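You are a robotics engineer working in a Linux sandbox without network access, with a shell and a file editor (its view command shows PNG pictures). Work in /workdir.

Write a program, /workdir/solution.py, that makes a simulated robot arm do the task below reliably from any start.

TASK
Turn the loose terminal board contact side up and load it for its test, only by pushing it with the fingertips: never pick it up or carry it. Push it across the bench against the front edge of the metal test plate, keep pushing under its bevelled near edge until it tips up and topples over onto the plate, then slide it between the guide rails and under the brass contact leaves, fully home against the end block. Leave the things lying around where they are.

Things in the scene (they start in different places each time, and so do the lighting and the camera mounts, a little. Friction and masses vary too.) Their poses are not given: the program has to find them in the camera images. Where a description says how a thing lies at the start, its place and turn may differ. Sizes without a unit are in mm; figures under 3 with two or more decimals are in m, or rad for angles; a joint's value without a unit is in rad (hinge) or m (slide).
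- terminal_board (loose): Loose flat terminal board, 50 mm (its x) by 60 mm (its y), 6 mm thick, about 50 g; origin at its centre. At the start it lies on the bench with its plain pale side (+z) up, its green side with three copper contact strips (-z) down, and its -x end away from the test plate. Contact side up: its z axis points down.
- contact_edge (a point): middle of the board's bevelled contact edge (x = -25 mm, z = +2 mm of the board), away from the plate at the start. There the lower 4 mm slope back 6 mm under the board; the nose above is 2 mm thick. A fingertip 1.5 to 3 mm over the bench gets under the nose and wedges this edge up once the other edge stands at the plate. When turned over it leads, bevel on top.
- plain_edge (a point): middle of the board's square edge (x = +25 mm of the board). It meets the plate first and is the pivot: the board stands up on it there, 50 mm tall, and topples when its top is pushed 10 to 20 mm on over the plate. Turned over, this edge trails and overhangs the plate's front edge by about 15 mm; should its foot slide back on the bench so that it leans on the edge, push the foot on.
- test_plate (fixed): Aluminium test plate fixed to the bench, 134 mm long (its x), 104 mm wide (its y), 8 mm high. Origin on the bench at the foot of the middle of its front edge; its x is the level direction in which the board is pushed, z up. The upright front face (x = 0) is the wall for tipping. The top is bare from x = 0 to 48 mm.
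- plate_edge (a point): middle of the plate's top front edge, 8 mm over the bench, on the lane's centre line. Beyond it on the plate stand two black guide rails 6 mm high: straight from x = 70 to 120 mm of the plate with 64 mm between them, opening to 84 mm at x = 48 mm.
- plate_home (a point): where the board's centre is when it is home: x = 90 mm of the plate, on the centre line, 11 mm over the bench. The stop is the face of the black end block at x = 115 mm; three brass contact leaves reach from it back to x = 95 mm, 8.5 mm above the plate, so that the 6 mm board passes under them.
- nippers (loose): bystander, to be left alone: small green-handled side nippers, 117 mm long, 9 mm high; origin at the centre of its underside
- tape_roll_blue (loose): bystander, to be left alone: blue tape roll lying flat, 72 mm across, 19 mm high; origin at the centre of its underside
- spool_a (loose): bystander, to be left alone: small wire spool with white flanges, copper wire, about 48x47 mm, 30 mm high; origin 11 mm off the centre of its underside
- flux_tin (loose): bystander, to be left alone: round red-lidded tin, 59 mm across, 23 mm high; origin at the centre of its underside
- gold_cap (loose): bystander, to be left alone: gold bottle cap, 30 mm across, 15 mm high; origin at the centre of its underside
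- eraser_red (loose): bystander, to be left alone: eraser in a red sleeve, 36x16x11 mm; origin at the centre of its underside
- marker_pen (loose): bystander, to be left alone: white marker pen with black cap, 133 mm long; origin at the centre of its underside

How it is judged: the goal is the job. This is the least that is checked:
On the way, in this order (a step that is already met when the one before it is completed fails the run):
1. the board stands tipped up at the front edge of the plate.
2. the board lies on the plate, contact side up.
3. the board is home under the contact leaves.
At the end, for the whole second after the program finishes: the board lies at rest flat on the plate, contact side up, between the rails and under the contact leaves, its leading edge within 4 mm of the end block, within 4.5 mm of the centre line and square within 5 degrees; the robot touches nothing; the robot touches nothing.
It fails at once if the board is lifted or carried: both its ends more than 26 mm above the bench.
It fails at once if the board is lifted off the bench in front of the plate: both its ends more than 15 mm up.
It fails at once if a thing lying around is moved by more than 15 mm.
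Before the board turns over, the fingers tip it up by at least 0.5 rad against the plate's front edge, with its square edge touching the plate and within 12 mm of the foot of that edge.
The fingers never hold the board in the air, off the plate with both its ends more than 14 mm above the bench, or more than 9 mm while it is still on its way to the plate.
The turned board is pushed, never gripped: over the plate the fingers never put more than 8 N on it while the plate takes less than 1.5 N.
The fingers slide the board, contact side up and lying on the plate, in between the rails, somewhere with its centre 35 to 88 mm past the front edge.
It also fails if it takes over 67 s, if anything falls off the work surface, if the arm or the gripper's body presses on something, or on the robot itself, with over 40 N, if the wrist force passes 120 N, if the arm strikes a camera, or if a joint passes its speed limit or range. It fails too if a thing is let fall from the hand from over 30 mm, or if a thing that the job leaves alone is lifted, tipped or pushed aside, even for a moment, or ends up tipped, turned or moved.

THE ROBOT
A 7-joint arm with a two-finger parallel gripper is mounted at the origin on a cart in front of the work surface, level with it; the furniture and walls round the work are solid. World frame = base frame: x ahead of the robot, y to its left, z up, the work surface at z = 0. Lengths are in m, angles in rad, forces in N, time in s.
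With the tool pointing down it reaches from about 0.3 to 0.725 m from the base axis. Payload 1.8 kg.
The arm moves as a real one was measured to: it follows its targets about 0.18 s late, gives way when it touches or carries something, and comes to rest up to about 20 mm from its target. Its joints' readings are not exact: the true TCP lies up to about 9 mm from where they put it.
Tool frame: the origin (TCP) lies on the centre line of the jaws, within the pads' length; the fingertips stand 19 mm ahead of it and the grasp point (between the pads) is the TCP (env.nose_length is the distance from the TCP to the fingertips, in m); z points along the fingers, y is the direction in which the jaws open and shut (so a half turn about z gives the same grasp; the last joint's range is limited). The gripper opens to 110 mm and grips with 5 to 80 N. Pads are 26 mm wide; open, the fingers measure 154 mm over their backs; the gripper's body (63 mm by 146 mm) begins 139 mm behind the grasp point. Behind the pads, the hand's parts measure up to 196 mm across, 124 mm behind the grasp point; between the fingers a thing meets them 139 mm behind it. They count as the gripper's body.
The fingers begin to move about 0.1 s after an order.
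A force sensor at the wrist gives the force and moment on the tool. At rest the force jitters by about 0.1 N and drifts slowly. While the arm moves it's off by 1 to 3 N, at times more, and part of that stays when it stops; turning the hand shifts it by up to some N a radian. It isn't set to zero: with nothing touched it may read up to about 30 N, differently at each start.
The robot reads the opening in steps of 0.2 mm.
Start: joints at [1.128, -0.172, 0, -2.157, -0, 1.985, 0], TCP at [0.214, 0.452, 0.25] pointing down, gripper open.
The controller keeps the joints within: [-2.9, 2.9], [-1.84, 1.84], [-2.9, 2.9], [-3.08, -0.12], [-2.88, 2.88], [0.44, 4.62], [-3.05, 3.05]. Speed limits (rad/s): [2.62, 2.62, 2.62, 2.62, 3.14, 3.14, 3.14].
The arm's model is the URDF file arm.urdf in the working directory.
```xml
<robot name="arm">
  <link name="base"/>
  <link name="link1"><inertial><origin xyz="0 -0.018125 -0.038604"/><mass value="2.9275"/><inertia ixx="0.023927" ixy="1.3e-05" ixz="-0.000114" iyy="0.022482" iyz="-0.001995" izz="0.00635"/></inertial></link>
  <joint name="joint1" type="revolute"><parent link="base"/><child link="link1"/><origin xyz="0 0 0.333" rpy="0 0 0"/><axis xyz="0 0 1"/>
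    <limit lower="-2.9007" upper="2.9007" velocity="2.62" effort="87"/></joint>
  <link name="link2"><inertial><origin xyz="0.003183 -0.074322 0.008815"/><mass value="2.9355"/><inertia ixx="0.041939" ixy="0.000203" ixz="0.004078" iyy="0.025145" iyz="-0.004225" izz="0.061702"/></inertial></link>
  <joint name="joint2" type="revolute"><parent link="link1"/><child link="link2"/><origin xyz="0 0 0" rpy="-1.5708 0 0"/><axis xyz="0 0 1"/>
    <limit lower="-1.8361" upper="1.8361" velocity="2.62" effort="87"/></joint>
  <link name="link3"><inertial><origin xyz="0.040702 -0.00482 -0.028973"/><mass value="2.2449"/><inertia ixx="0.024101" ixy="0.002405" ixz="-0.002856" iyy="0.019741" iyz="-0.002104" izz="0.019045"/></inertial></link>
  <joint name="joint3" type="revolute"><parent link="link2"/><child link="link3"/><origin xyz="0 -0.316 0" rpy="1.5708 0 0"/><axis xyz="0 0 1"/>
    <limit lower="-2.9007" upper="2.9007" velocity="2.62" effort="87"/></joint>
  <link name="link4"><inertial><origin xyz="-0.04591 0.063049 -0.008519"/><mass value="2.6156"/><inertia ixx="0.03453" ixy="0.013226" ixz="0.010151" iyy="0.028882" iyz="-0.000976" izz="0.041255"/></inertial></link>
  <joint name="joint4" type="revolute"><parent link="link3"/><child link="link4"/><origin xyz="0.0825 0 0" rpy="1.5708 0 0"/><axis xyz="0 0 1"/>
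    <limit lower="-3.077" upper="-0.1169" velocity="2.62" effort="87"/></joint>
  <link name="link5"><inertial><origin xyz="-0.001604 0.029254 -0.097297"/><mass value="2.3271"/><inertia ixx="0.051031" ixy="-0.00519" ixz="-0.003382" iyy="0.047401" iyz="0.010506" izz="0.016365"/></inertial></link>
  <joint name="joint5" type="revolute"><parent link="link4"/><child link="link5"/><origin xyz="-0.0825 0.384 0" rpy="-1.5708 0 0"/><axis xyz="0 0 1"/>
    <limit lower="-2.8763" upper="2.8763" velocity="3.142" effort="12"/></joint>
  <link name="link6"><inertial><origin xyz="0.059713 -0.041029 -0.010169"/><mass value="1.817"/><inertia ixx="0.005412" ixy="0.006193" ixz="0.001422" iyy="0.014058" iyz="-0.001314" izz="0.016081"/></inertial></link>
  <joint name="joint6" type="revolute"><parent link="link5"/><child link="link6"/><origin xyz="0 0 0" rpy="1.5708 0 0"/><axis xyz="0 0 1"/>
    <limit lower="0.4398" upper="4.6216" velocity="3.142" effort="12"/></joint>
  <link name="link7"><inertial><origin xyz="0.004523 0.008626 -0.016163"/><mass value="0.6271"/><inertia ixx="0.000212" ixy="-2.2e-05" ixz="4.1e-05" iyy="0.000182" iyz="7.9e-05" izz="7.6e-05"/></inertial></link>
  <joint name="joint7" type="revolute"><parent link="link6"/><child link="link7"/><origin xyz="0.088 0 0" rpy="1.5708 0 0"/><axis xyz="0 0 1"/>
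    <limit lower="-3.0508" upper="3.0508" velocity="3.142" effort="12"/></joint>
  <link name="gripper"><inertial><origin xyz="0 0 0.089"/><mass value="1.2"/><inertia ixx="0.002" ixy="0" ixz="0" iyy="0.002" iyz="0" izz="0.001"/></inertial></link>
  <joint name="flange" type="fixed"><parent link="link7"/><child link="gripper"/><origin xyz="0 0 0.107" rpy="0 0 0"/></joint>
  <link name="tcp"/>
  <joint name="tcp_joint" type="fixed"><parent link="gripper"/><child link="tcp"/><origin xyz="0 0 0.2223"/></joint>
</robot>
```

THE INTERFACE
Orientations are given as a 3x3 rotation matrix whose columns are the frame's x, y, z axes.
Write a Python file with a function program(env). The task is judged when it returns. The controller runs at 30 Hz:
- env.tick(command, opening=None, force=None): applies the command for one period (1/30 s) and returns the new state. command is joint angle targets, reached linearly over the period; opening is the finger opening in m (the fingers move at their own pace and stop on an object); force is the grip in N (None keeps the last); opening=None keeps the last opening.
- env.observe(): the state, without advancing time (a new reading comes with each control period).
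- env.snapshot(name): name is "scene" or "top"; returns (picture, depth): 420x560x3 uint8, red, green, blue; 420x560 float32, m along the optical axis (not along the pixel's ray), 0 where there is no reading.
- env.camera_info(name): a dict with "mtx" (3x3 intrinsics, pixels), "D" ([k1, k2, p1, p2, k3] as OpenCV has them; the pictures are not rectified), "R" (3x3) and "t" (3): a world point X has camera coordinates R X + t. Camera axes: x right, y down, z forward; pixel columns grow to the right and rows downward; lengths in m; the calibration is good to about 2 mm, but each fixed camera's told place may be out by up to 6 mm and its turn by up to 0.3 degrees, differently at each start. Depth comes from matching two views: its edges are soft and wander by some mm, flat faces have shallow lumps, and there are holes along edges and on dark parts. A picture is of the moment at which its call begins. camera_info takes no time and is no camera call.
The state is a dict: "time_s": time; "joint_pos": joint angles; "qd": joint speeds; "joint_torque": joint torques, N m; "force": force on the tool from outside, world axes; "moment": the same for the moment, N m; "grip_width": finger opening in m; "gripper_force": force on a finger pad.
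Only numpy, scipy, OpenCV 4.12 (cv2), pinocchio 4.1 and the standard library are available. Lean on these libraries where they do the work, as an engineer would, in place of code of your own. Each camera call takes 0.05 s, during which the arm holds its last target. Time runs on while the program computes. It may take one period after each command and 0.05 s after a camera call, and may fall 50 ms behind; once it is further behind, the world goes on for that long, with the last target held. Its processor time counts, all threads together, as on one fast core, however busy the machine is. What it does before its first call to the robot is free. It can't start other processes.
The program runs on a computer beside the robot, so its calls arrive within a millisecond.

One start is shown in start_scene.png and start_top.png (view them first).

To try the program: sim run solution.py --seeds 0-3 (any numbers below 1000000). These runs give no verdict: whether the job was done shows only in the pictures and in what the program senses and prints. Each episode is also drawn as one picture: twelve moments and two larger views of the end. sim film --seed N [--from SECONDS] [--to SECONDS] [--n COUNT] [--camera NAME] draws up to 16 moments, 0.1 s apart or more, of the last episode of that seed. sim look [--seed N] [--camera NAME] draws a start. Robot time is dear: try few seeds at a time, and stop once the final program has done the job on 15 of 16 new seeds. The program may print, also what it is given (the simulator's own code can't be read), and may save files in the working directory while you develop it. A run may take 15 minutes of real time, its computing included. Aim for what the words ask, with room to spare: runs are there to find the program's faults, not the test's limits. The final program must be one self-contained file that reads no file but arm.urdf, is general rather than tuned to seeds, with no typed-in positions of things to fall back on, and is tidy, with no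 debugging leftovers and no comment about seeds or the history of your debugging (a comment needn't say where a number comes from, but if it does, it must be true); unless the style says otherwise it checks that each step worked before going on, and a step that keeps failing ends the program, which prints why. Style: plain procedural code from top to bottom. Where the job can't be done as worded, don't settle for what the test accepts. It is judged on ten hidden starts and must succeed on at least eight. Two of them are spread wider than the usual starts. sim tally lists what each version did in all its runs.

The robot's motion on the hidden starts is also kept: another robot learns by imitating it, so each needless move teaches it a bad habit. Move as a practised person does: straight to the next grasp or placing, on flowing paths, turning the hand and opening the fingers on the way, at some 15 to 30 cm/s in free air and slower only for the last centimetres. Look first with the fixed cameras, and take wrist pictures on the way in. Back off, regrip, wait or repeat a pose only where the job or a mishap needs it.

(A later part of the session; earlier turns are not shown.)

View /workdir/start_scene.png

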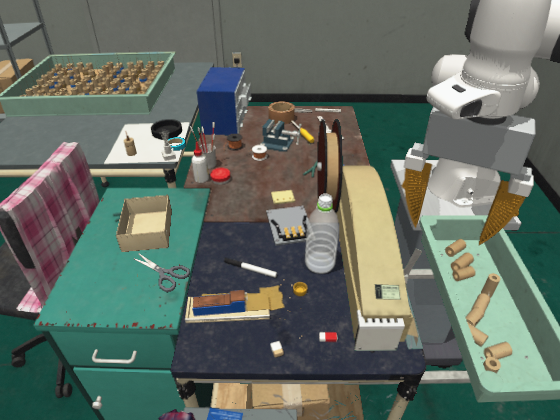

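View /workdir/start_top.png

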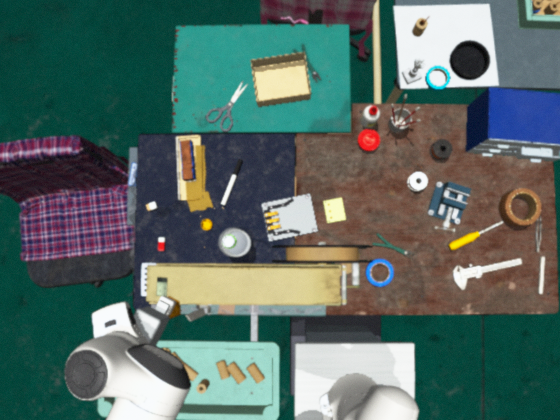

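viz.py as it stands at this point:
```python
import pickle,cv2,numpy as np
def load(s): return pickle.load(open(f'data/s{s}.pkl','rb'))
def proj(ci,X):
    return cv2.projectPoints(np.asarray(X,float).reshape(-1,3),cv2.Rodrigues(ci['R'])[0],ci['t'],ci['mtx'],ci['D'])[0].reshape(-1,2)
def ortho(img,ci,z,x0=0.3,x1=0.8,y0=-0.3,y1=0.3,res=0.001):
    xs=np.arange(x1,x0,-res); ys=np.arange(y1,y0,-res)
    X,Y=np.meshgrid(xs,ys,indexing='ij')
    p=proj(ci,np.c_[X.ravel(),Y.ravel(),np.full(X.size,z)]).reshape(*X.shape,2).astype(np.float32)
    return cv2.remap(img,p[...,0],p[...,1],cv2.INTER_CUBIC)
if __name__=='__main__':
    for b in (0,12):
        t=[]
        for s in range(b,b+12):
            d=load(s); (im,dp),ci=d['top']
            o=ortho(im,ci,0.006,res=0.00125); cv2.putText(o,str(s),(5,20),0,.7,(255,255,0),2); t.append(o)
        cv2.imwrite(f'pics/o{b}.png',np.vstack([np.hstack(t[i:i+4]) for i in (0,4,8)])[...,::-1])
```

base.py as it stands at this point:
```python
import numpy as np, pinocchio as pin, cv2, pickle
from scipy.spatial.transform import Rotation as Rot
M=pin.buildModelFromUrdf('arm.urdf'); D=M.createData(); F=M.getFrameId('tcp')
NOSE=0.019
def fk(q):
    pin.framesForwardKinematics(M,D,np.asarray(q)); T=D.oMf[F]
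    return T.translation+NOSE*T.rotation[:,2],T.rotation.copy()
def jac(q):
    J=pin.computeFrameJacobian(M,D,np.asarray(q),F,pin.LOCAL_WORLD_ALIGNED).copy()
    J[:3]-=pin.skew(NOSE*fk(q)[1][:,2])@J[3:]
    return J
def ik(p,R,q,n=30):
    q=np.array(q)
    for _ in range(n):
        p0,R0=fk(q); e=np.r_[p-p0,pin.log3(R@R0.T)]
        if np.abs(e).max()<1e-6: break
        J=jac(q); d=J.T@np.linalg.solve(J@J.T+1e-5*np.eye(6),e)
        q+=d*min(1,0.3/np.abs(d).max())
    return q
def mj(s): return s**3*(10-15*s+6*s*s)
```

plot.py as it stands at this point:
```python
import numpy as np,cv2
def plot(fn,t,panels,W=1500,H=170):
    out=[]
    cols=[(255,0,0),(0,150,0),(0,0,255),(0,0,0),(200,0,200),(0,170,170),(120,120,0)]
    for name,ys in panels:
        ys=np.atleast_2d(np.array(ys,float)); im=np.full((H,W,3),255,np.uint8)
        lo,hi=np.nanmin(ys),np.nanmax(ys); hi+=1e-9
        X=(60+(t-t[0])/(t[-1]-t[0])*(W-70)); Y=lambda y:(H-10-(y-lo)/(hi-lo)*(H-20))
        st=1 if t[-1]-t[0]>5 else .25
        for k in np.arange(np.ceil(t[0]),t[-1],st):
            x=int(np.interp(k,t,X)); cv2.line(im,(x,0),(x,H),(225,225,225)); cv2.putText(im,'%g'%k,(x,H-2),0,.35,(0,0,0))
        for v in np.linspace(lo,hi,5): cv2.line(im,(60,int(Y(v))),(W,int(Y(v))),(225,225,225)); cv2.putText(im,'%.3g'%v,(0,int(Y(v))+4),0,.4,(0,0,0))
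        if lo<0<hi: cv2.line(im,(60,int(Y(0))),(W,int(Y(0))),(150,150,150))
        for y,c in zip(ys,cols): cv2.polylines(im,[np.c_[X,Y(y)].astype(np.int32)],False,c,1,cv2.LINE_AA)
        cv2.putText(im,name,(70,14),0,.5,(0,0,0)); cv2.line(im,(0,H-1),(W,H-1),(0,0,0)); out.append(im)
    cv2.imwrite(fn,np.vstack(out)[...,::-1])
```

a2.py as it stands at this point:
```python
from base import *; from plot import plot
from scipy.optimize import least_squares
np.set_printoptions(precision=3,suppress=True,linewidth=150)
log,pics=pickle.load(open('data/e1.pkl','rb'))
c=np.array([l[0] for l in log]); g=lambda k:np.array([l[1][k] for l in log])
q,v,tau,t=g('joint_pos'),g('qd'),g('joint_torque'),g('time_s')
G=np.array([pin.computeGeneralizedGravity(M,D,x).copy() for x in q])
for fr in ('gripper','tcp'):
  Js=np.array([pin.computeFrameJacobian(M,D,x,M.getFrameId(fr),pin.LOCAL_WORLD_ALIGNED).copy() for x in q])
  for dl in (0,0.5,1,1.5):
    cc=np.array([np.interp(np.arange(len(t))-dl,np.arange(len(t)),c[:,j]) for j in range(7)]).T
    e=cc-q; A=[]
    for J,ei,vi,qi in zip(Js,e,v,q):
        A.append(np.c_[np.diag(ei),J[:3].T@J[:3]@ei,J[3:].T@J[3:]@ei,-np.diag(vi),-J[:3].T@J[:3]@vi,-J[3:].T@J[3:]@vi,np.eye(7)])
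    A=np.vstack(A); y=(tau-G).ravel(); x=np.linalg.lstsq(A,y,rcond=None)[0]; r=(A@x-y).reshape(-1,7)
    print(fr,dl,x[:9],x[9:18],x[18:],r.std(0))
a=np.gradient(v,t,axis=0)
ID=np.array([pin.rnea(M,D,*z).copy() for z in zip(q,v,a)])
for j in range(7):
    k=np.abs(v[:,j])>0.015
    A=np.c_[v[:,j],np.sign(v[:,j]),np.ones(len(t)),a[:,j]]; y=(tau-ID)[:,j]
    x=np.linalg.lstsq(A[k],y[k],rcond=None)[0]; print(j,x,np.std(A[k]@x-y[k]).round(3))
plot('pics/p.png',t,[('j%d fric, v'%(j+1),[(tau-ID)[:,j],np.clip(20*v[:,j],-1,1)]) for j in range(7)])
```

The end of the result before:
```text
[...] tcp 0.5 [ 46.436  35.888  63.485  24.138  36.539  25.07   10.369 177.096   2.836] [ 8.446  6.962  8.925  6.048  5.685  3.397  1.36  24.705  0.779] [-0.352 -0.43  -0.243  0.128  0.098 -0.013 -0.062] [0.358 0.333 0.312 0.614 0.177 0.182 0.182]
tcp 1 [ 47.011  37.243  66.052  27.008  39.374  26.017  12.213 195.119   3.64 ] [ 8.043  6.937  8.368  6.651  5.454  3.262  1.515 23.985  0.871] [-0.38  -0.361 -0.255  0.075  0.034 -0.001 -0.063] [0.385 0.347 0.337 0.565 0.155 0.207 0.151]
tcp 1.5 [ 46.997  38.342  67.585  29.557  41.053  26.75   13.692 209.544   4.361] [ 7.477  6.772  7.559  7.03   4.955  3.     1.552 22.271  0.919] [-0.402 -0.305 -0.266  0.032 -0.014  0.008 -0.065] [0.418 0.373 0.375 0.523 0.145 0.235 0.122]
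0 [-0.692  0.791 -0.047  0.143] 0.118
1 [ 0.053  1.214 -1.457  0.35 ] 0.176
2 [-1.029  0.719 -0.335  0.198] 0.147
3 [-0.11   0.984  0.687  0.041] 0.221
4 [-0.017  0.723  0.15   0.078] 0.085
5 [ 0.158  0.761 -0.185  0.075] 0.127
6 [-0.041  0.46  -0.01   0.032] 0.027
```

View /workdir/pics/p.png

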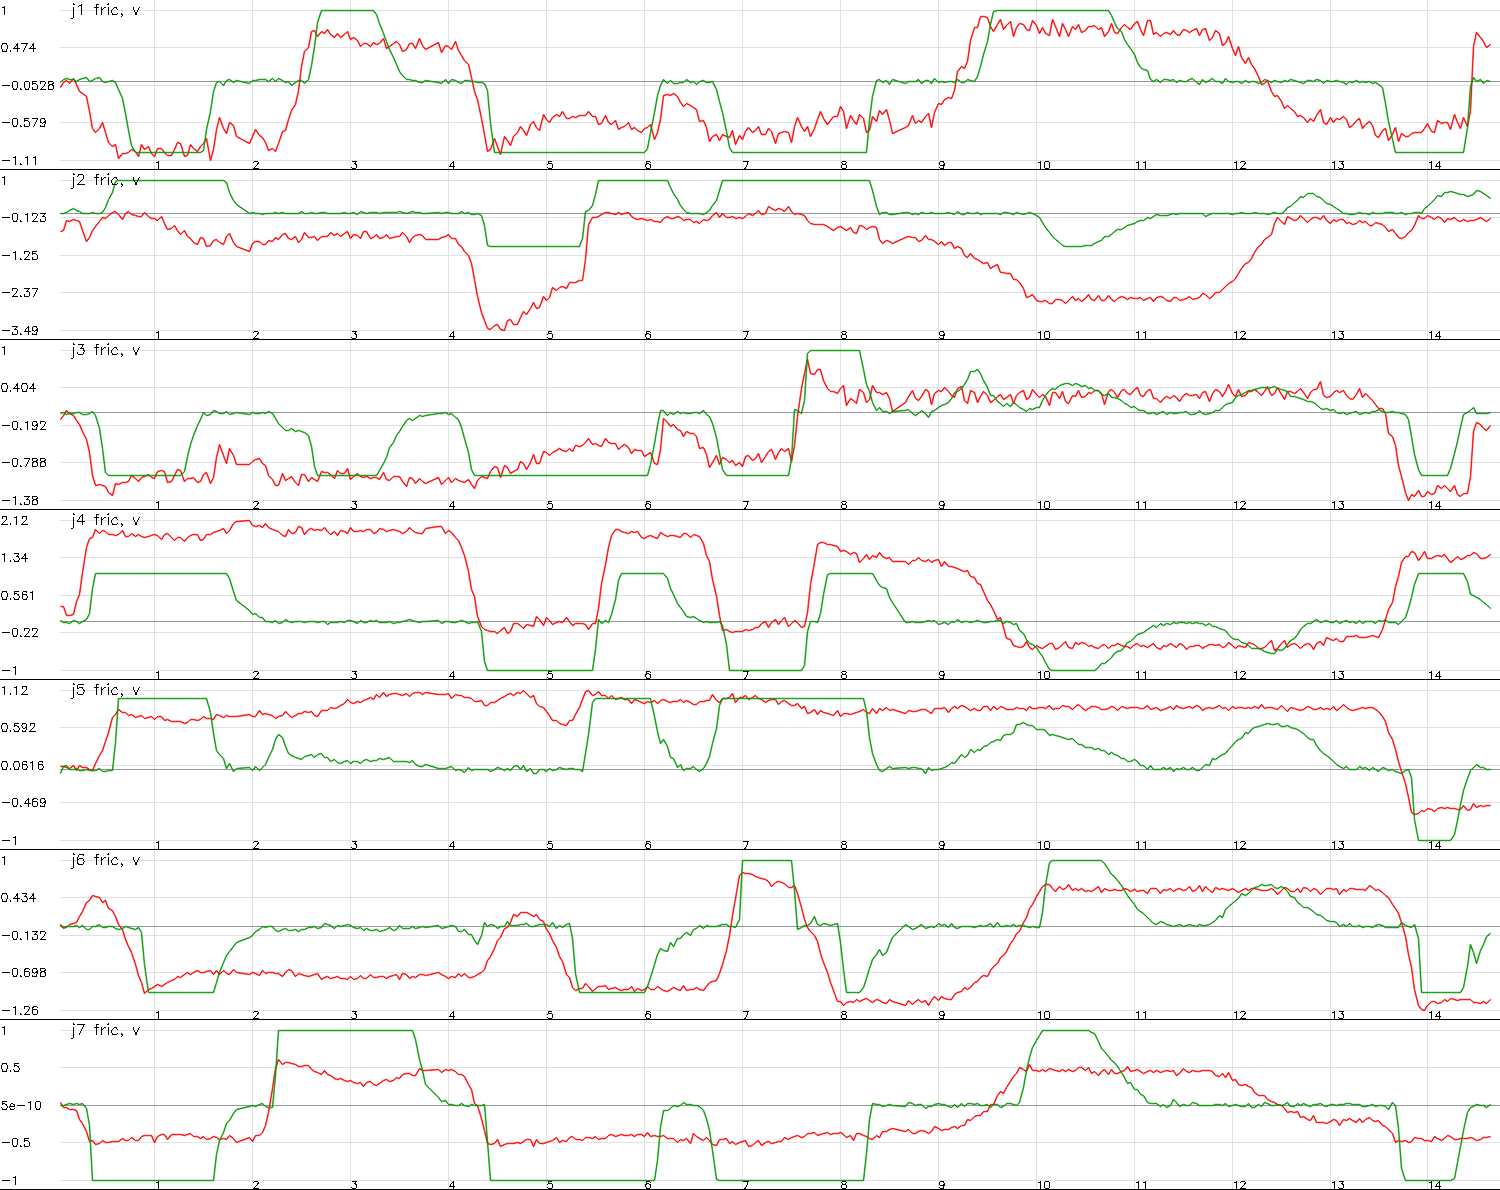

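```bash
cd /workdir; sed -i "s/for fr in ('gripper','tcp')/for fr in ('gripper',)/; s/(0,0.5,1,1.5)/(1.75,2,2.1,2.25,2.5,3)/" a2.py; python a2.py | head -6
```

```text
gripper 1.75 [ 40.231  30.249  50.857  25.296  34.996  23.417   8.922 359.026  13.461] [ 5.604  6.809  5.87   5.8    3.86   1.928  0.929 37.528  2.019] [ 0.013 -0.172  0.06   0.035  0.095 -0.078 -0.103] [0.071 0.083 0.076 0.129 0.047 0.064 0.06 ]
gripper 2 [ 40.145  30.176  51.012  25.579  35.33   23.706   8.752 384.633  14.592] [ 5.341  6.788  5.461  5.777  3.581  1.835  0.845 37.442  2.056] [ 0.013 -0.112  0.068  0.001  0.072 -0.076 -0.105] [0.049 0.062 0.049 0.081 0.032 0.054 0.049]
gripper 2.1 [ 40.112  30.17   50.989  25.652  35.4    23.814   8.643 393.113  14.942] [ 5.226  6.764  5.279  5.744  3.461  1.789  0.806 37.11   2.052] [ 0.013 -0.092  0.071 -0.01   0.065 -0.076 -0.106] [0.044 0.057 0.044 0.067 0.03  0.053 0.048]
gripper 2.25 [ 40.027  30.144  50.908  25.718  35.453  23.978   8.422 406.122  15.468] [ 5.05   6.726  5.     5.684  3.274  1.716  0.74  36.546  2.04 ] [ 0.013 -0.062  0.075 -0.026  0.055 -0.075 -0.108] [0.041 0.054 0.043 0.054 0.03  0.053 0.051]
gripper 2.5 [ 39.785  30.061  50.644  25.702  35.397  24.253   7.889 428.443  16.338] [ 4.75   6.661  4.517  5.558  2.944  1.587  0.615 35.404  2.01 ] [ 0.012 -0.011  0.08  -0.054  0.04  -0.074 -0.11 ] [0.052 0.063 0.06  0.068 0.039 0.058 0.063]
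gripper 3 [ 38.865  29.766  49.616  25.156  34.735  24.812   6.197 474.103  17.982] [ 4.13   6.517  3.504  5.203  2.235  1.299  0.323 32.192  1.897] [ 0.006  0.091  0.089 -0.106  0.017 -0.072 -0.114] [0.114 0.119 0.13  0.169 0.07  0.085 0.101]
```

```bash
cd /workdir; cat > v4.py <<'E'
from viz import *
t=[]
for s in (14,2,9,23,8,6):
    d=load(s); row=[]
    for n in ('top','scene'):
        (im,dp),ci=d[n]
        u=proj(ci,[0.56,0.09,0])[0]
        a=cv2.getRectSubPix(im,(130,110),(round(u[0])+.5,round(u[1])+.5)); row.append(cv2.resize(a,None,fx=4,fy=4,interpolation=0))
    t.append(np.hstack(row))
cv2.imwrite('pics/z.png',np.vstack([np.hstack(t[i:i+2]) for i in (0,2,4)])[...,::-1])
E
python v4.py
```

View /workdir/pics/z.png

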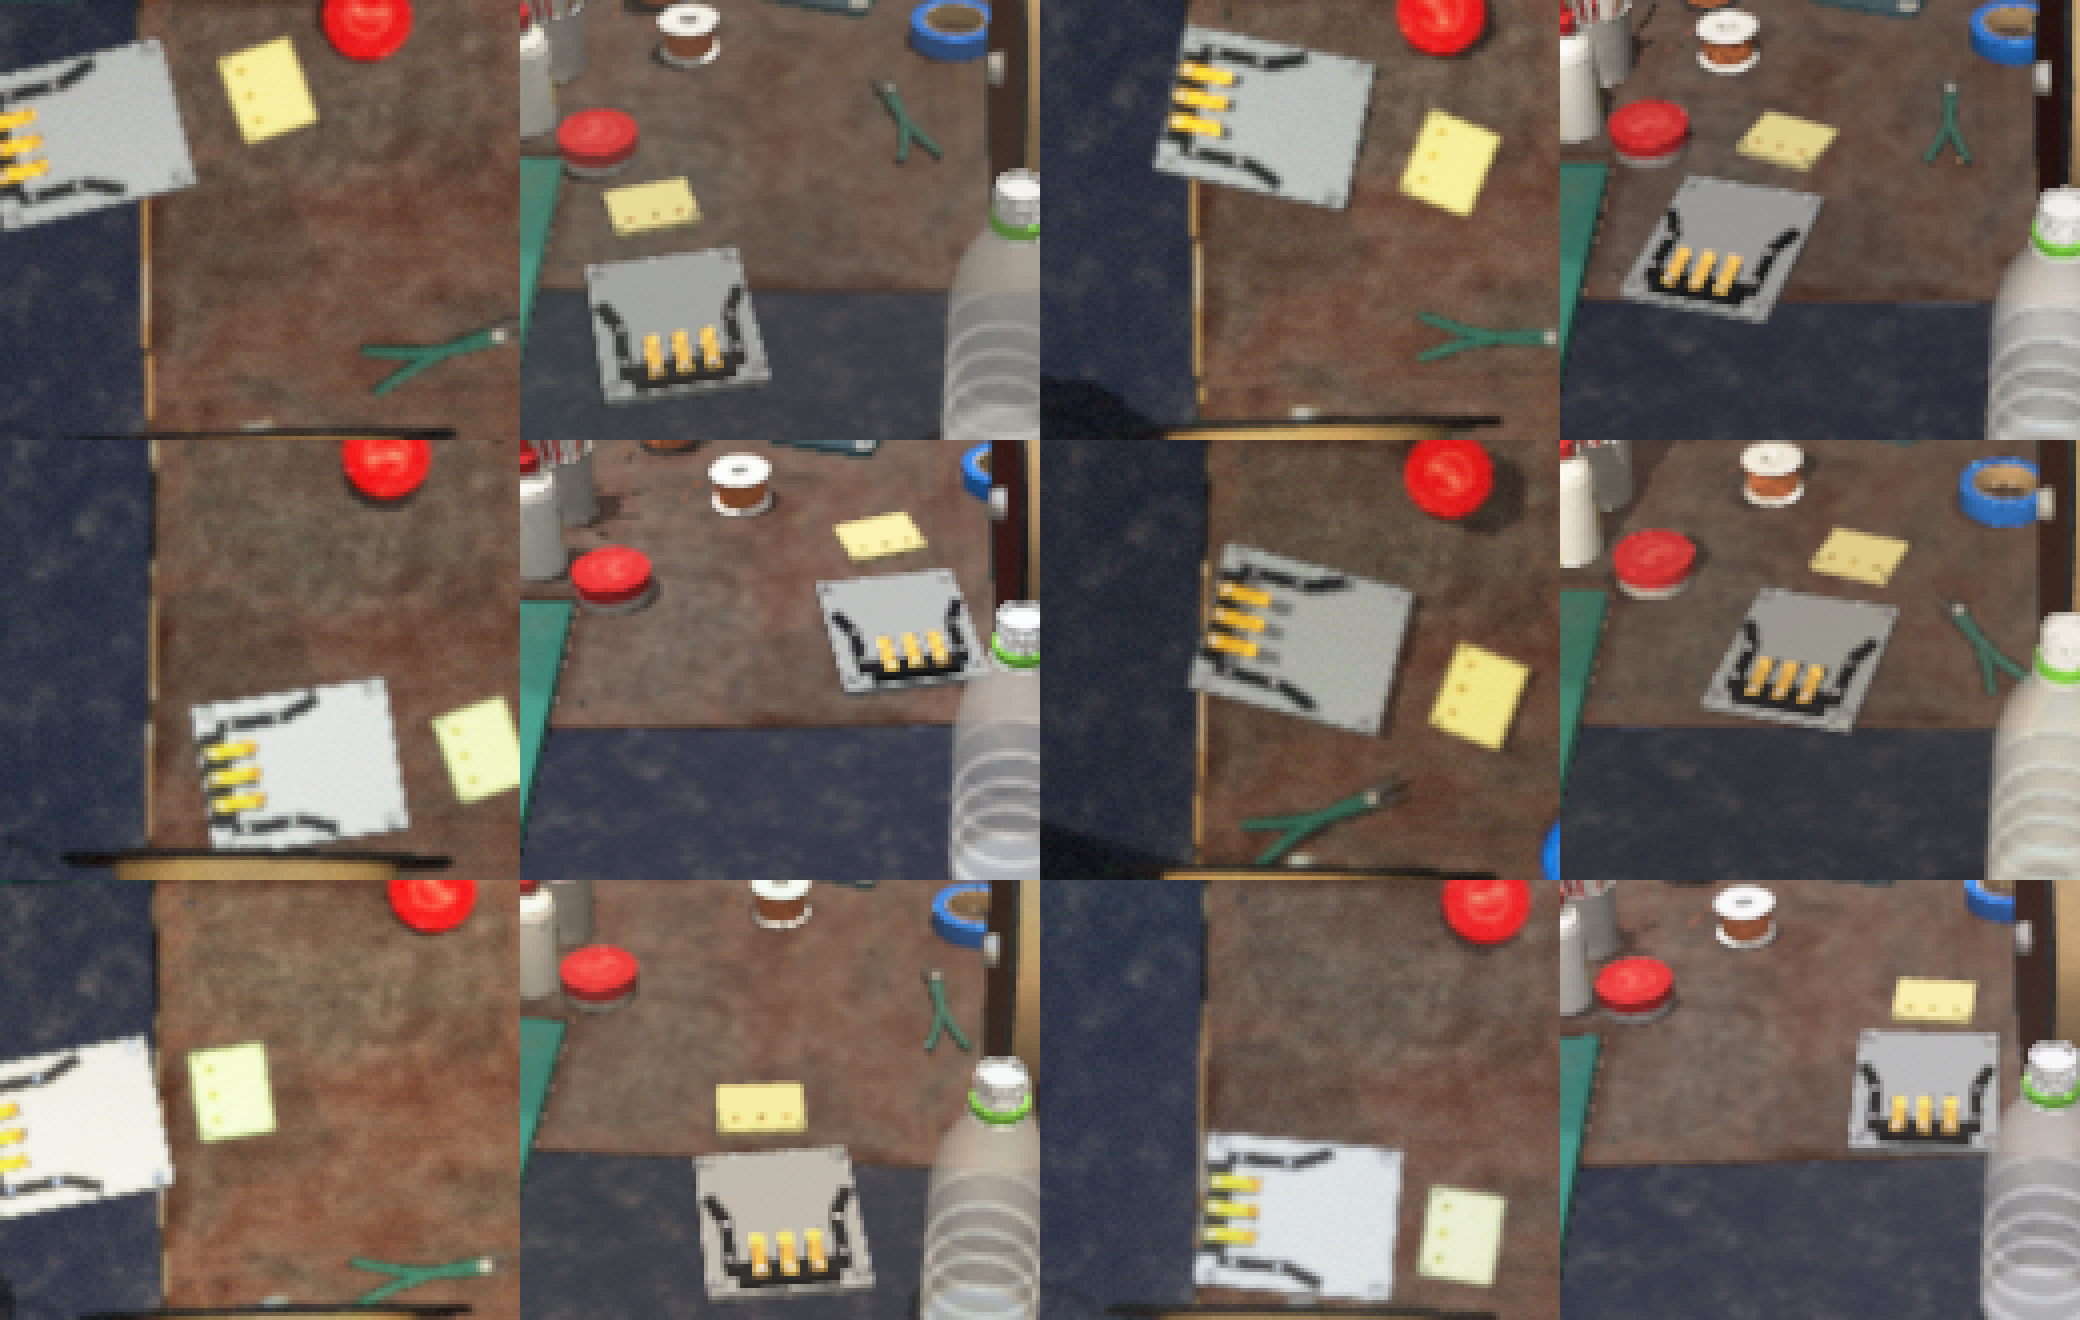

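```bash
cd /workdir; cat > per.py <<'E'
import numpy as np, cv2
from scipy.optimize import least_squares
from scipy.ndimage import map_coordinates
def rot_z(a):
    return np.array([[np.cos(a), -np.sin(a), 0], [np.sin(a), np.cos(a), 0], [0, 0, 1]])
def project(cam, points):
    p = np.asarray(points, float) @ cam["R"].T + cam["t"]
    n = p[..., :2] / p[..., 2:]
    r2 = (n**2).sum(-1, keepdims=True)
    k1, k2, _, _, k3 = cam["D"]
    return n * (1 + r2 * (k1 + r2 * (k2 + r2 * k3))) * np.diag(cam["mtx"])[:2] + cam["mtx"][:2, 2]
def plan_view(image, cam, xs, ys, z):
    grid = np.dstack([*np.meshgrid(xs, ys), np.full((len(ys), len(xs)), z)])
    return cv2.remap(image, project(cam, grid).astype(np.float32), None, cv2.INTER_LINEAR)
def match(view, xs, ys, patches, angles):
    cell = xs[1]-xs[0]
    half = int(max(np.linalg.norm(p, axis=1).max() for p,_ in patches)/cell)+2
    best=(-1,None)
    for a in angles:
        t=np.zeros((2*half+1,)*2,np.uint8)
        for p,v in patches:
            cv2.fillPoly(t,[np.int32(16*(p@rot_z(a)[:2,:2].T/cell+half))],v,cv2.LINE_AA,4)
        sc=cv2.matchTemplate(view,cv2.GaussianBlur(t,(0,0),0.8).astype(np.float32),cv2.TM_CCOEFF_NORMED)
        _,m,_,(i,j)=cv2.minMaxLoc(sc)
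        if m>best[0]: best=(m,np.array([xs[i+half],ys[j+half],a]))
    return best
def box(x0,x1,y0,y1): return np.array([[x0,y0],[x1,y0],[x1,y1],[x0,y1]])
def placed(pose,pts): return pts@rot_z(pose[2]).T+[pose[0],pose[1],0]
def fit_outline(channel,cam,corners,pose,sides=range(4),reach=(4,2.5,2)):
    s=np.linspace(.12,.88,14)[:,None]
    on=np.vstack([corners[i]+s*(corners[(i+1)%4]-corners[i]) for i in sides])
    along=np.vstack([np.tile(corners[(i+1)%4]-corners[i],(len(s),1)) for i in sides])
    for r in reach:
        px=project(cam,placed(pose,on)); d=project(cam,placed(pose,on+.01*along))-px
        n=np.c_[-d[:,1],d[:,0]]/np.linalg.norm(d,axis=1)[:,None]
        st=np.arange(-r,r+.01,.1)
        smp=lambda o: map_coordinates(channel,(px[:,None]+(st+o)[:,None]*n[:,None]).T[::-1],order=1).T
        g=smp(-.75)-smp(.75)
        pk=g.max(1,keepdims=True)
        w=np.clip(g-.6*pk,0,None)+1e-9
        off=(w*st).sum(1)/w.sum(1)
        ok=pk[:,0]>.4*np.median(pk)
        f=least_squares(lambda p:(((project(cam,placed(p,on))-px)*n).sum(1)-off)[ok],pose,loss='cauchy',f_scale=.3,x_scale=[.001,.001,.02])
        pose=f.x
    return pose,np.mean(np.abs(f.fun)<.6)*ok.mean(),np.median(pk)
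PLATE=np.c_[box(0,.134,-.052,.052),np.full(4,.008)]
BOARD=np.c_[box(-.025,.025,-.03,.03),np.full(4,.006)]
def look(top,ct,sc,cs):
    xs,ys=np.arange(.25,.85,.004),np.arange(-.5,.6,.004)
    g=lambda im: im.astype(np.float32).mean(2)
    c=np.array([.067,0])
    pat=[(box(0,.134,-.052,.052)-c,255),(box(.115,.125,-.036,.036)-c,0)]
    for s in (-1,1): pat.append((np.array([[.048,.042],[.07,.032],[.12,.032],[.12,.038],[.07,.038],[.048,.048]])*[1,s]-c,0))
    pat.append((box(.095,.12,-.022,.022)-c,90))
    m,p=match(plan_view(top.min(2).astype(np.float32),ct,xs,ys,.008),xs,ys,pat,np.radians(np.arange(0,360,6)))
    p[:2]-=rot_z(p[2])[:2,:2]@c
    pt,q1,_=fit_outline(g(top),ct,PLATE,p)
    ps,q2,_=fit_outline(g(sc),cs,PLATE,pt,sides=(0,2,3),reach=(7,3,2))
    def local(cam,p): return dict(cam,R=cam['R']@rot_z(p[2]),t=cam['t']+cam['R']@[p[0],p[1],0])
    lt,ls=local(ct,pt),local(cs,ps)
    xs,ys=np.arange(-.25,.03,.002),np.arange(-.14,.14,.002)
    y=lambda im: np.clip(im[...,:2].min(2)-.6*im[...,2],0,None).astype(np.float32)
    mb,b=match(plan_view(y(top),lt,xs,ys,.006),xs,ys,[(box(-.025,.025,-.03,.03),255)],np.radians(np.arange(-45,46,5)))
    bt,q3,_=fit_outline(g(top),lt,BOARD,b)
    bs,q4,_=fit_outline(g(sc),ls,BOARD,bt,sides=(0,2,3))
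    return pt,ps,bt,bs,np.array([m,mb,q1,q2,q3,q4]),lt,ls
if __name__=='__main__':
    from viz import load; import time
    np.set_printoptions(precision=1,suppress=True,linewidth=170)
    u=np.array([1000,1000,57.3])
    for s in range(24):
        d=load(s); t=time.process_time()
        pt,ps,bt,bs,q,_,_=look(d['top'][0][0],d['top'][1],d['scene'][0][0],d['scene'][1])
        print(s,pt*u,(ps-pt)*u,bt*u,(bs-bt)*u,(q*100).astype(int),'%.2f'%(time.process_time()-t))
E
python per.py
```

```text
0 [542.6 102.6  73.3] [-10.9   1.3  -0.1] [-53.8   8.3   5.5] [-1.  -1.3 -0.3] [ 91  99  85  97  66 100] 0.13
1 [525.1 109.9 102.2] [8.2 1.7 0. ] [-64.5  -4.1  -0.1] [-1.1  0.1 -0.1] [ 91  99  82  97  96 100] 0.12
2 [614.6  45.6  76. ] [-7.9 15.8 -0.1] [-65.7   4.4 -10.7] [ 1.3 -0.2  0.2] [ 90  99  89  95  94 100] 0.12
3 [592.  114.9  92.7] [3.4 4.9 0.5] [-90.5  -1.9 -10.8] [-2.4  1.5  3. ] [ 90  98  87  97  66 100] 0.12
4 [567.9  27.1  80.3] [ 7.1 -6.3  0.5] [-91.7  -2.   -9.4] [-1.9 -0.2  0.1] [ 89  98  85  97  89 100] 0.12
5 [525.2  22.3  82.5] [ 8.  -3.9  0.5] [-92.1  -1.5 -10.2] [-2.8 -0.  -0.7] [ 91  98  80  97  98 100] 0.12
6 [472.5  22.8  85.9] [ 5.1  1.6 -0.1] [-46.1   2.5  -4.3] [-1.9  0.   0.5] [ 90  99  78  92 100 100] 0.12
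7 [502.4  35.4  80.7] [-7.1  6.4 -0.2] [-79.9   6.8   7.2] [-1.3  0.1  0.7] [ 90  99  83  97 100 100] 0.13
8 [553.7 158.5 100. ] [ 5.2 -0.1 -0.4] [-51.5  -1.8  -4.6] [-2.1 -0.6  1.5] [ 91  98  87  95  91 100] 0.12
9 [493.   -6.1  98.9] [-9.3  7.1  0.4] [-59.8   6.5  10.4] [-0.5  0.2 -0.8] [ 89  98  78  97  94 100] 0.12
10 [513.3  64.9  77.9] [-1.2  2.9  0. ] [-69.   -6.7   9.3] [-1.4  0.4 -0.7] [ 90  98  83  95  89 100] 0.12
11 [511.7  96.5  73.9] [ 4.7 -1.3  0.2] [-87.4   8.   -9. ] [-1.7  0.   0.3] [ 91  99  85  97 100 100] 0.12
12 [567.8  90.8  99.2] [-0.6 -4.3  0. ] [-79.8  -6.1  -8.8] [-2.4 -0.2 -2.8] [ 90  98  85  97  80 100] 0.12
13 [607.1 119.   81.7] [-8.4 -2.6  0. ] [-92.3   8.6 -10.4] [-0.2 -0.6 -0.8] [ 92  99  85  95  64 100] 0.12
14 [634.2 141.6 102.5] [3.1 1.2 0. ] [-62.7   0.7   4.7] [-0.6  0.   0.4] [ 91  99  85 100 100 100] 0.12
15 [547.2  69.5  74.4] [-4.2  4.7 -0.2] [-65.6  -6.7  -3.6] [-1.3  0.3  0.1] [ 91  98  83  95  85 100] 0.12
16 [548.2 -10.9  84.7] [ 3.3 20.5 -0.1] [-64.   -9.1  10.6] [-0.4  0.5 -1.8] [ 92  98  83  95  73 100] 0.12
17 [470.9  25.5  85.4] [11.7 -1.6  0.2] [-84.2  -1.6   2.6] [-2.  -0.6  0.3] [ 90  99  80  95 100 100] 0.12
18 [506.   27.4  79.7] [-3.   2.8 -0.3] [-57.8  -7.2   0.1] [-0.2 -0.2  0.5] [ 91  99  91 100  94 100] 0.11
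19 [576.1  48.2  74.8] [-4.9 -6.5  0.3] [-79.7   3.7   0.4] [-1.7 -0.2  0.4] [ 90  98  85  97  85 100] 0.12
20 [545.3 125.8  90.9] [-1.7  1.4 -0.6] [-74.4  -8.   11.2] [-2.3 -1.1  0.3] [ 88  98  85  97 100 100] 0.12
21 [570.6 198.4  75.7] [-3.7 -7.9  0.1] [-64.1   7.9  -8.9] [-0.5  0.5 -0. ] [ 91  97  91  97  73 100] 0.12
22 [583.7  89.5  95. ] [-6.6 10.2  0. ] [-72.5   8.2  10. ] [-0.2  0.3 -2.3] [ 92  98  85  97  80 100] 0.12
23 [556.7  23.7  76.4] [-4.5  8.   0.1] [-62.2   6.   -6.1] [-0.8 -0.1 -0.4] [ 90  99  82  95 100 100] 0.12
```

```bash
cd /workdir; cat > asim.py <<'E'
from base import *
from plot import plot
KQ=np.array([40,30,50,25,35,25,10.]);KX=np.array([400,400,400,15,15,15.]);DQ=np.array([4,6,5,5,3,2,1.]);DX=np.array([37,37,37,2,2,2.])
FR=np.array([.8,1.2,.7,1.0,.72,.76,.46]); B=np.array([0,-1.45,-.33,.69,.15,-.18,0]); ARM=np.array([.15,.3,.2,.1,.08,.08,.035])
G=M.getFrameId('gripper')
def KD(q):
    J=pin.computeFrameJacobian(M,D,q,G,pin.LOCAL_WORLD_ALIGNED)
    return np.diag(KQ)+J.T@(KX[:,None]*J),np.diag(DQ)+J.T@(DX[:,None]*J)
def mass(q):
    m=pin.crba(M,D,q); return np.triu(m)+np.triu(m,1).T+np.diag(ARM)
class Sim:
    def __init__(s,q,fs=1,b=B):
        s.q=q.copy();s.v=np.zeros(7);s.c=[q.copy()]*5;s.f=np.zeros(7);s.fr=FR*fs;s.b=b;s.t=0
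    def tick(s,c):
        s.c.append(c.copy()); K,Dm=KD(s.q); Mi=np.linalg.inv(mass(s.q)); n=12;h=1/30/n
        for i in range(n):
            u=len(s.c)-2+(i+1)/n-2.2; k=int(u); cc=s.c[k]+(u-k)*(s.c[k+1]-s.c[k])
            tau=K@(cc-s.q)-Dm@s.v
            v=s.v+h*Mi@(tau-s.b-s.f)
            for it in range(3):
                for j in range(7):
                    f=np.clip(s.f[j]+v[j]/(h*Mi[j,j]),-s.fr[j],s.fr[j]); v-=h*Mi[:,j]*(f-s.f[j]); s.f[j]=f
            s.v=v; s.q=s.q+h*v
        return s.q.copy(),s.v+np.random.randn(7)*.001
def ori(yaw,tilt): return Rot.from_euler('z',yaw,degrees=True).as_matrix()@Rot.from_euler('x',tilt,degrees=True).as_matrix()@np.diag([1.,-1,-1])
def ref(x,yaw):
    R=ori(yaw,22); q=ik(np.array([x,0,.06]),R,np.array([0,.3,0,-2.1,0,2.4,0]),100); out=[]; p0=np.array([0,0,.06]);y0=8
    Z=Rot.from_euler('z',yaw,degrees=True).as_matrix()
    for p,y1,T in (([0,0,.0],8,1.5),([0,0,.0015],8,.3),([0.008,.06,.0015],0,2),([.008,.072,.03],0,1.2),([.008,.12,.03],0,1.2),([.008,.08,.03],0,.7),([.008,.08,.011],0,.7),([.008,.18,.011],0,2.2)):
        n=int(T*30); p=np.array(p)
        for i in range(1,n+1):
            u=mj(i/n); q=ik(np.array([x,0,0])+Z@(p0+u*(p-p0)),ori(yaw+y0+u*(y1-y0),22),q); out.append(q)
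        p0,y0=p,y1
    return np.array(out)
def run(r,P,fs,db):
    kp,ki,lam,v0,fc,kx,kix,kd=P
    s=Sim(r[0],fs,B+db); h=[r[0]]*5; I=np.zeros(7); q,v=r[0],np.zeros(7); E=[];Q=[]
    for rk in r:
        h.append(rk); vr=(h[-1]-h[-2])*30; ar=(h[-1]-2*h[-2]+h[-3])*900
        e=.8*h[-4]+.2*h[-5]-q; ev=(h[-3]-h[-5])*15-v; K,Dm=KD(q); J=jac(q)[:3]
        I+=(ki*K@e+kix*J.T@J@e)/30
        tau=Dm@(vr+kd*ev)+mass(q)@ar+fc*FR*np.tanh((vr+lam*e)/v0)+B+kp*K@e+I+kx*J.T@J@e
        q,v=s.tick(rk+np.linalg.solve(K,tau)); E.append(fk(q)[0]-fk(.8*h[-3]+.2*h[-4])[0]);Q.append(v)
    return np.array(E)*1000,np.array(Q)
if __name__=='__main__':
    rg=np.random.default_rng(0)
    cases=[(ref(x,y),rg.uniform(.75,1.25,7),rg.normal(0,.25,7)) for x,y in ((.48,10),(.55,-12),(.63,5))]
    def cost(P):
        Es=[run(r,P,fs,db)[0][30:] for r,fs,db in cases]; E=np.vstack(Es); return E.std(0),np.abs(E).max(0)
    np.set_printoptions(precision=2,suppress=True)
    for P in [(0,0,0,.01,.9,0,0,0),(0,2,0,.01,.9,0,0,0),(.5,2,0,.01,.9,0,0,0),(.5,2,2,.01,.8,0,0,0),(.5,2,2,.02,.8,0,0,0),(.5,2,1,.005,.8,0,0,0),(1,3,2,.01,.7,0,0,0),(1,3,2,.01,.7,0,0,.3),(.5,2,2,.01,.8,200,1000,0),(.5,2,2,.01,.8,200,1000,.3),(.5,1,2,.01,.6,300,2000,.3),(1,4,1,.01,.8,0,0,.3),(1.5,4,1,.01,.8,0,0,.5),(1,4,0,.01,.8,0,0,.3)]:
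        print(P,*cost(P))
E
time python asim.py
```

```text
(0, 0, 0, 0.01, 0.9, 0, 0, 0) [1.52 0.97 0.65] [5.75 4.72 2.96]
(0, 2, 0, 0.01, 0.9, 0, 0, 0) [1.29 0.96 0.67] [3.68 3.25 2.16]
(0.5, 2, 0, 0.01, 0.9, 0, 0, 0) [0.88 0.8  0.61] [2.9  2.76 2.09]
(0.5, 2, 2, 0.01, 0.8, 0, 0, 0) [0.97 0.73 0.55] [3.06 2.77 1.94]
(0.5, 2, 2, 0.02, 0.8, 0, 0, 0) [1.14 0.85 0.66] [3.6  3.01 2.07]
(0.5, 2, 1, 0.005, 0.8, 0, 0, 0) [0.88 0.62 0.51] [3.26 2.5  1.83]
(1, 3, 2, 0.01, 0.7, 0, 0, 0) [0.88 0.79 0.73] [3.28 3.67 2.79]
(1, 3, 2, 0.01, 0.7, 0, 0, 0.3) [0.88 0.67 0.59] [2.99 3.07 2.51]
(0.5, 2, 2, 0.01, 0.8, 200, 1000, 0) [0.74 0.92 0.72] [3.05 3.33 2.53]
(0.5, 2, 2, 0.01, 0.8, 200, 1000, 0.3) [0.68 0.68 0.56] [2.78 2.89 2.2 ]
(0.5, 1, 2, 0.01, 0.6, 300, 2000, 0.3) [0.96 1.22 0.87] [4.27 5.55 4.4 ]
(1, 4, 1, 0.01, 0.8, 0, 0, 0.3) [0.68 0.72 0.68] [2.68 3.22 2.46]
(1.5, 4, 1, 0.01, 0.8, 0, 0, 0.5) [0.71 0.81 0.62] [3.17 3.07 2.2 ]
(1, 4, 0, 0.01, 0.8, 0, 0, 0.3) [0.68 0.78 0.77] [3.06 3.41 2.34]

real	0m16.094s
user	0m16.607s
sys	0m0.088s
```

```bash
cd /workdir; cat > opt.py <<'E'
from asim import *
from scipy.optimize import minimize
rg=np.random.default_rng(0)
cases=[(ref(x,y),rg.uniform(.75,1.25,7),rg.normal(0,.25,7)) for x,y in ((.48,10),(.55,-12),(.63,5),(.52,-5))]
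np.set_printoptions(precision=3,suppress=True)
def cost(x,pr=0):
    E=np.vstack([run(r,np.exp(x),fs,db)[0][30:] for r,fs,db in cases])
    if pr: print(np.exp(x),E.std(0),np.abs(E).max(0))
    return ((E*[.6,.4,1])**4).mean()
x0=np.log([.5,2,1,.005,.85,100,400,.4])
r=minimize(cost,x0,method='Nelder-Mead',options=dict(maxfev=200,initial_simplex=np.vstack([x0,x0+np.diag([.6,.6,.7,.7,.12,.7,.7,.5])])))
cost(r.x,1)
E,V=run(cases[0][0],np.exp(r.x),*cases[0][1:]); plot('pics/p.png',np.arange(len(E))/30,[('e',E.T),('v',V.T)],H=300)
E
time OMP_NUM_THREADS=1 python opt.py
```

View /workdir/pics/p.png

```text
[  0.598   0.745   2.571   0.001   0.925 169.001 550.771   1.059] [0.419 0.386 0.265] [1.997 2.165 1.115]

real	5m3.934s
user	5m3.803s
sys	0m0.025s
```

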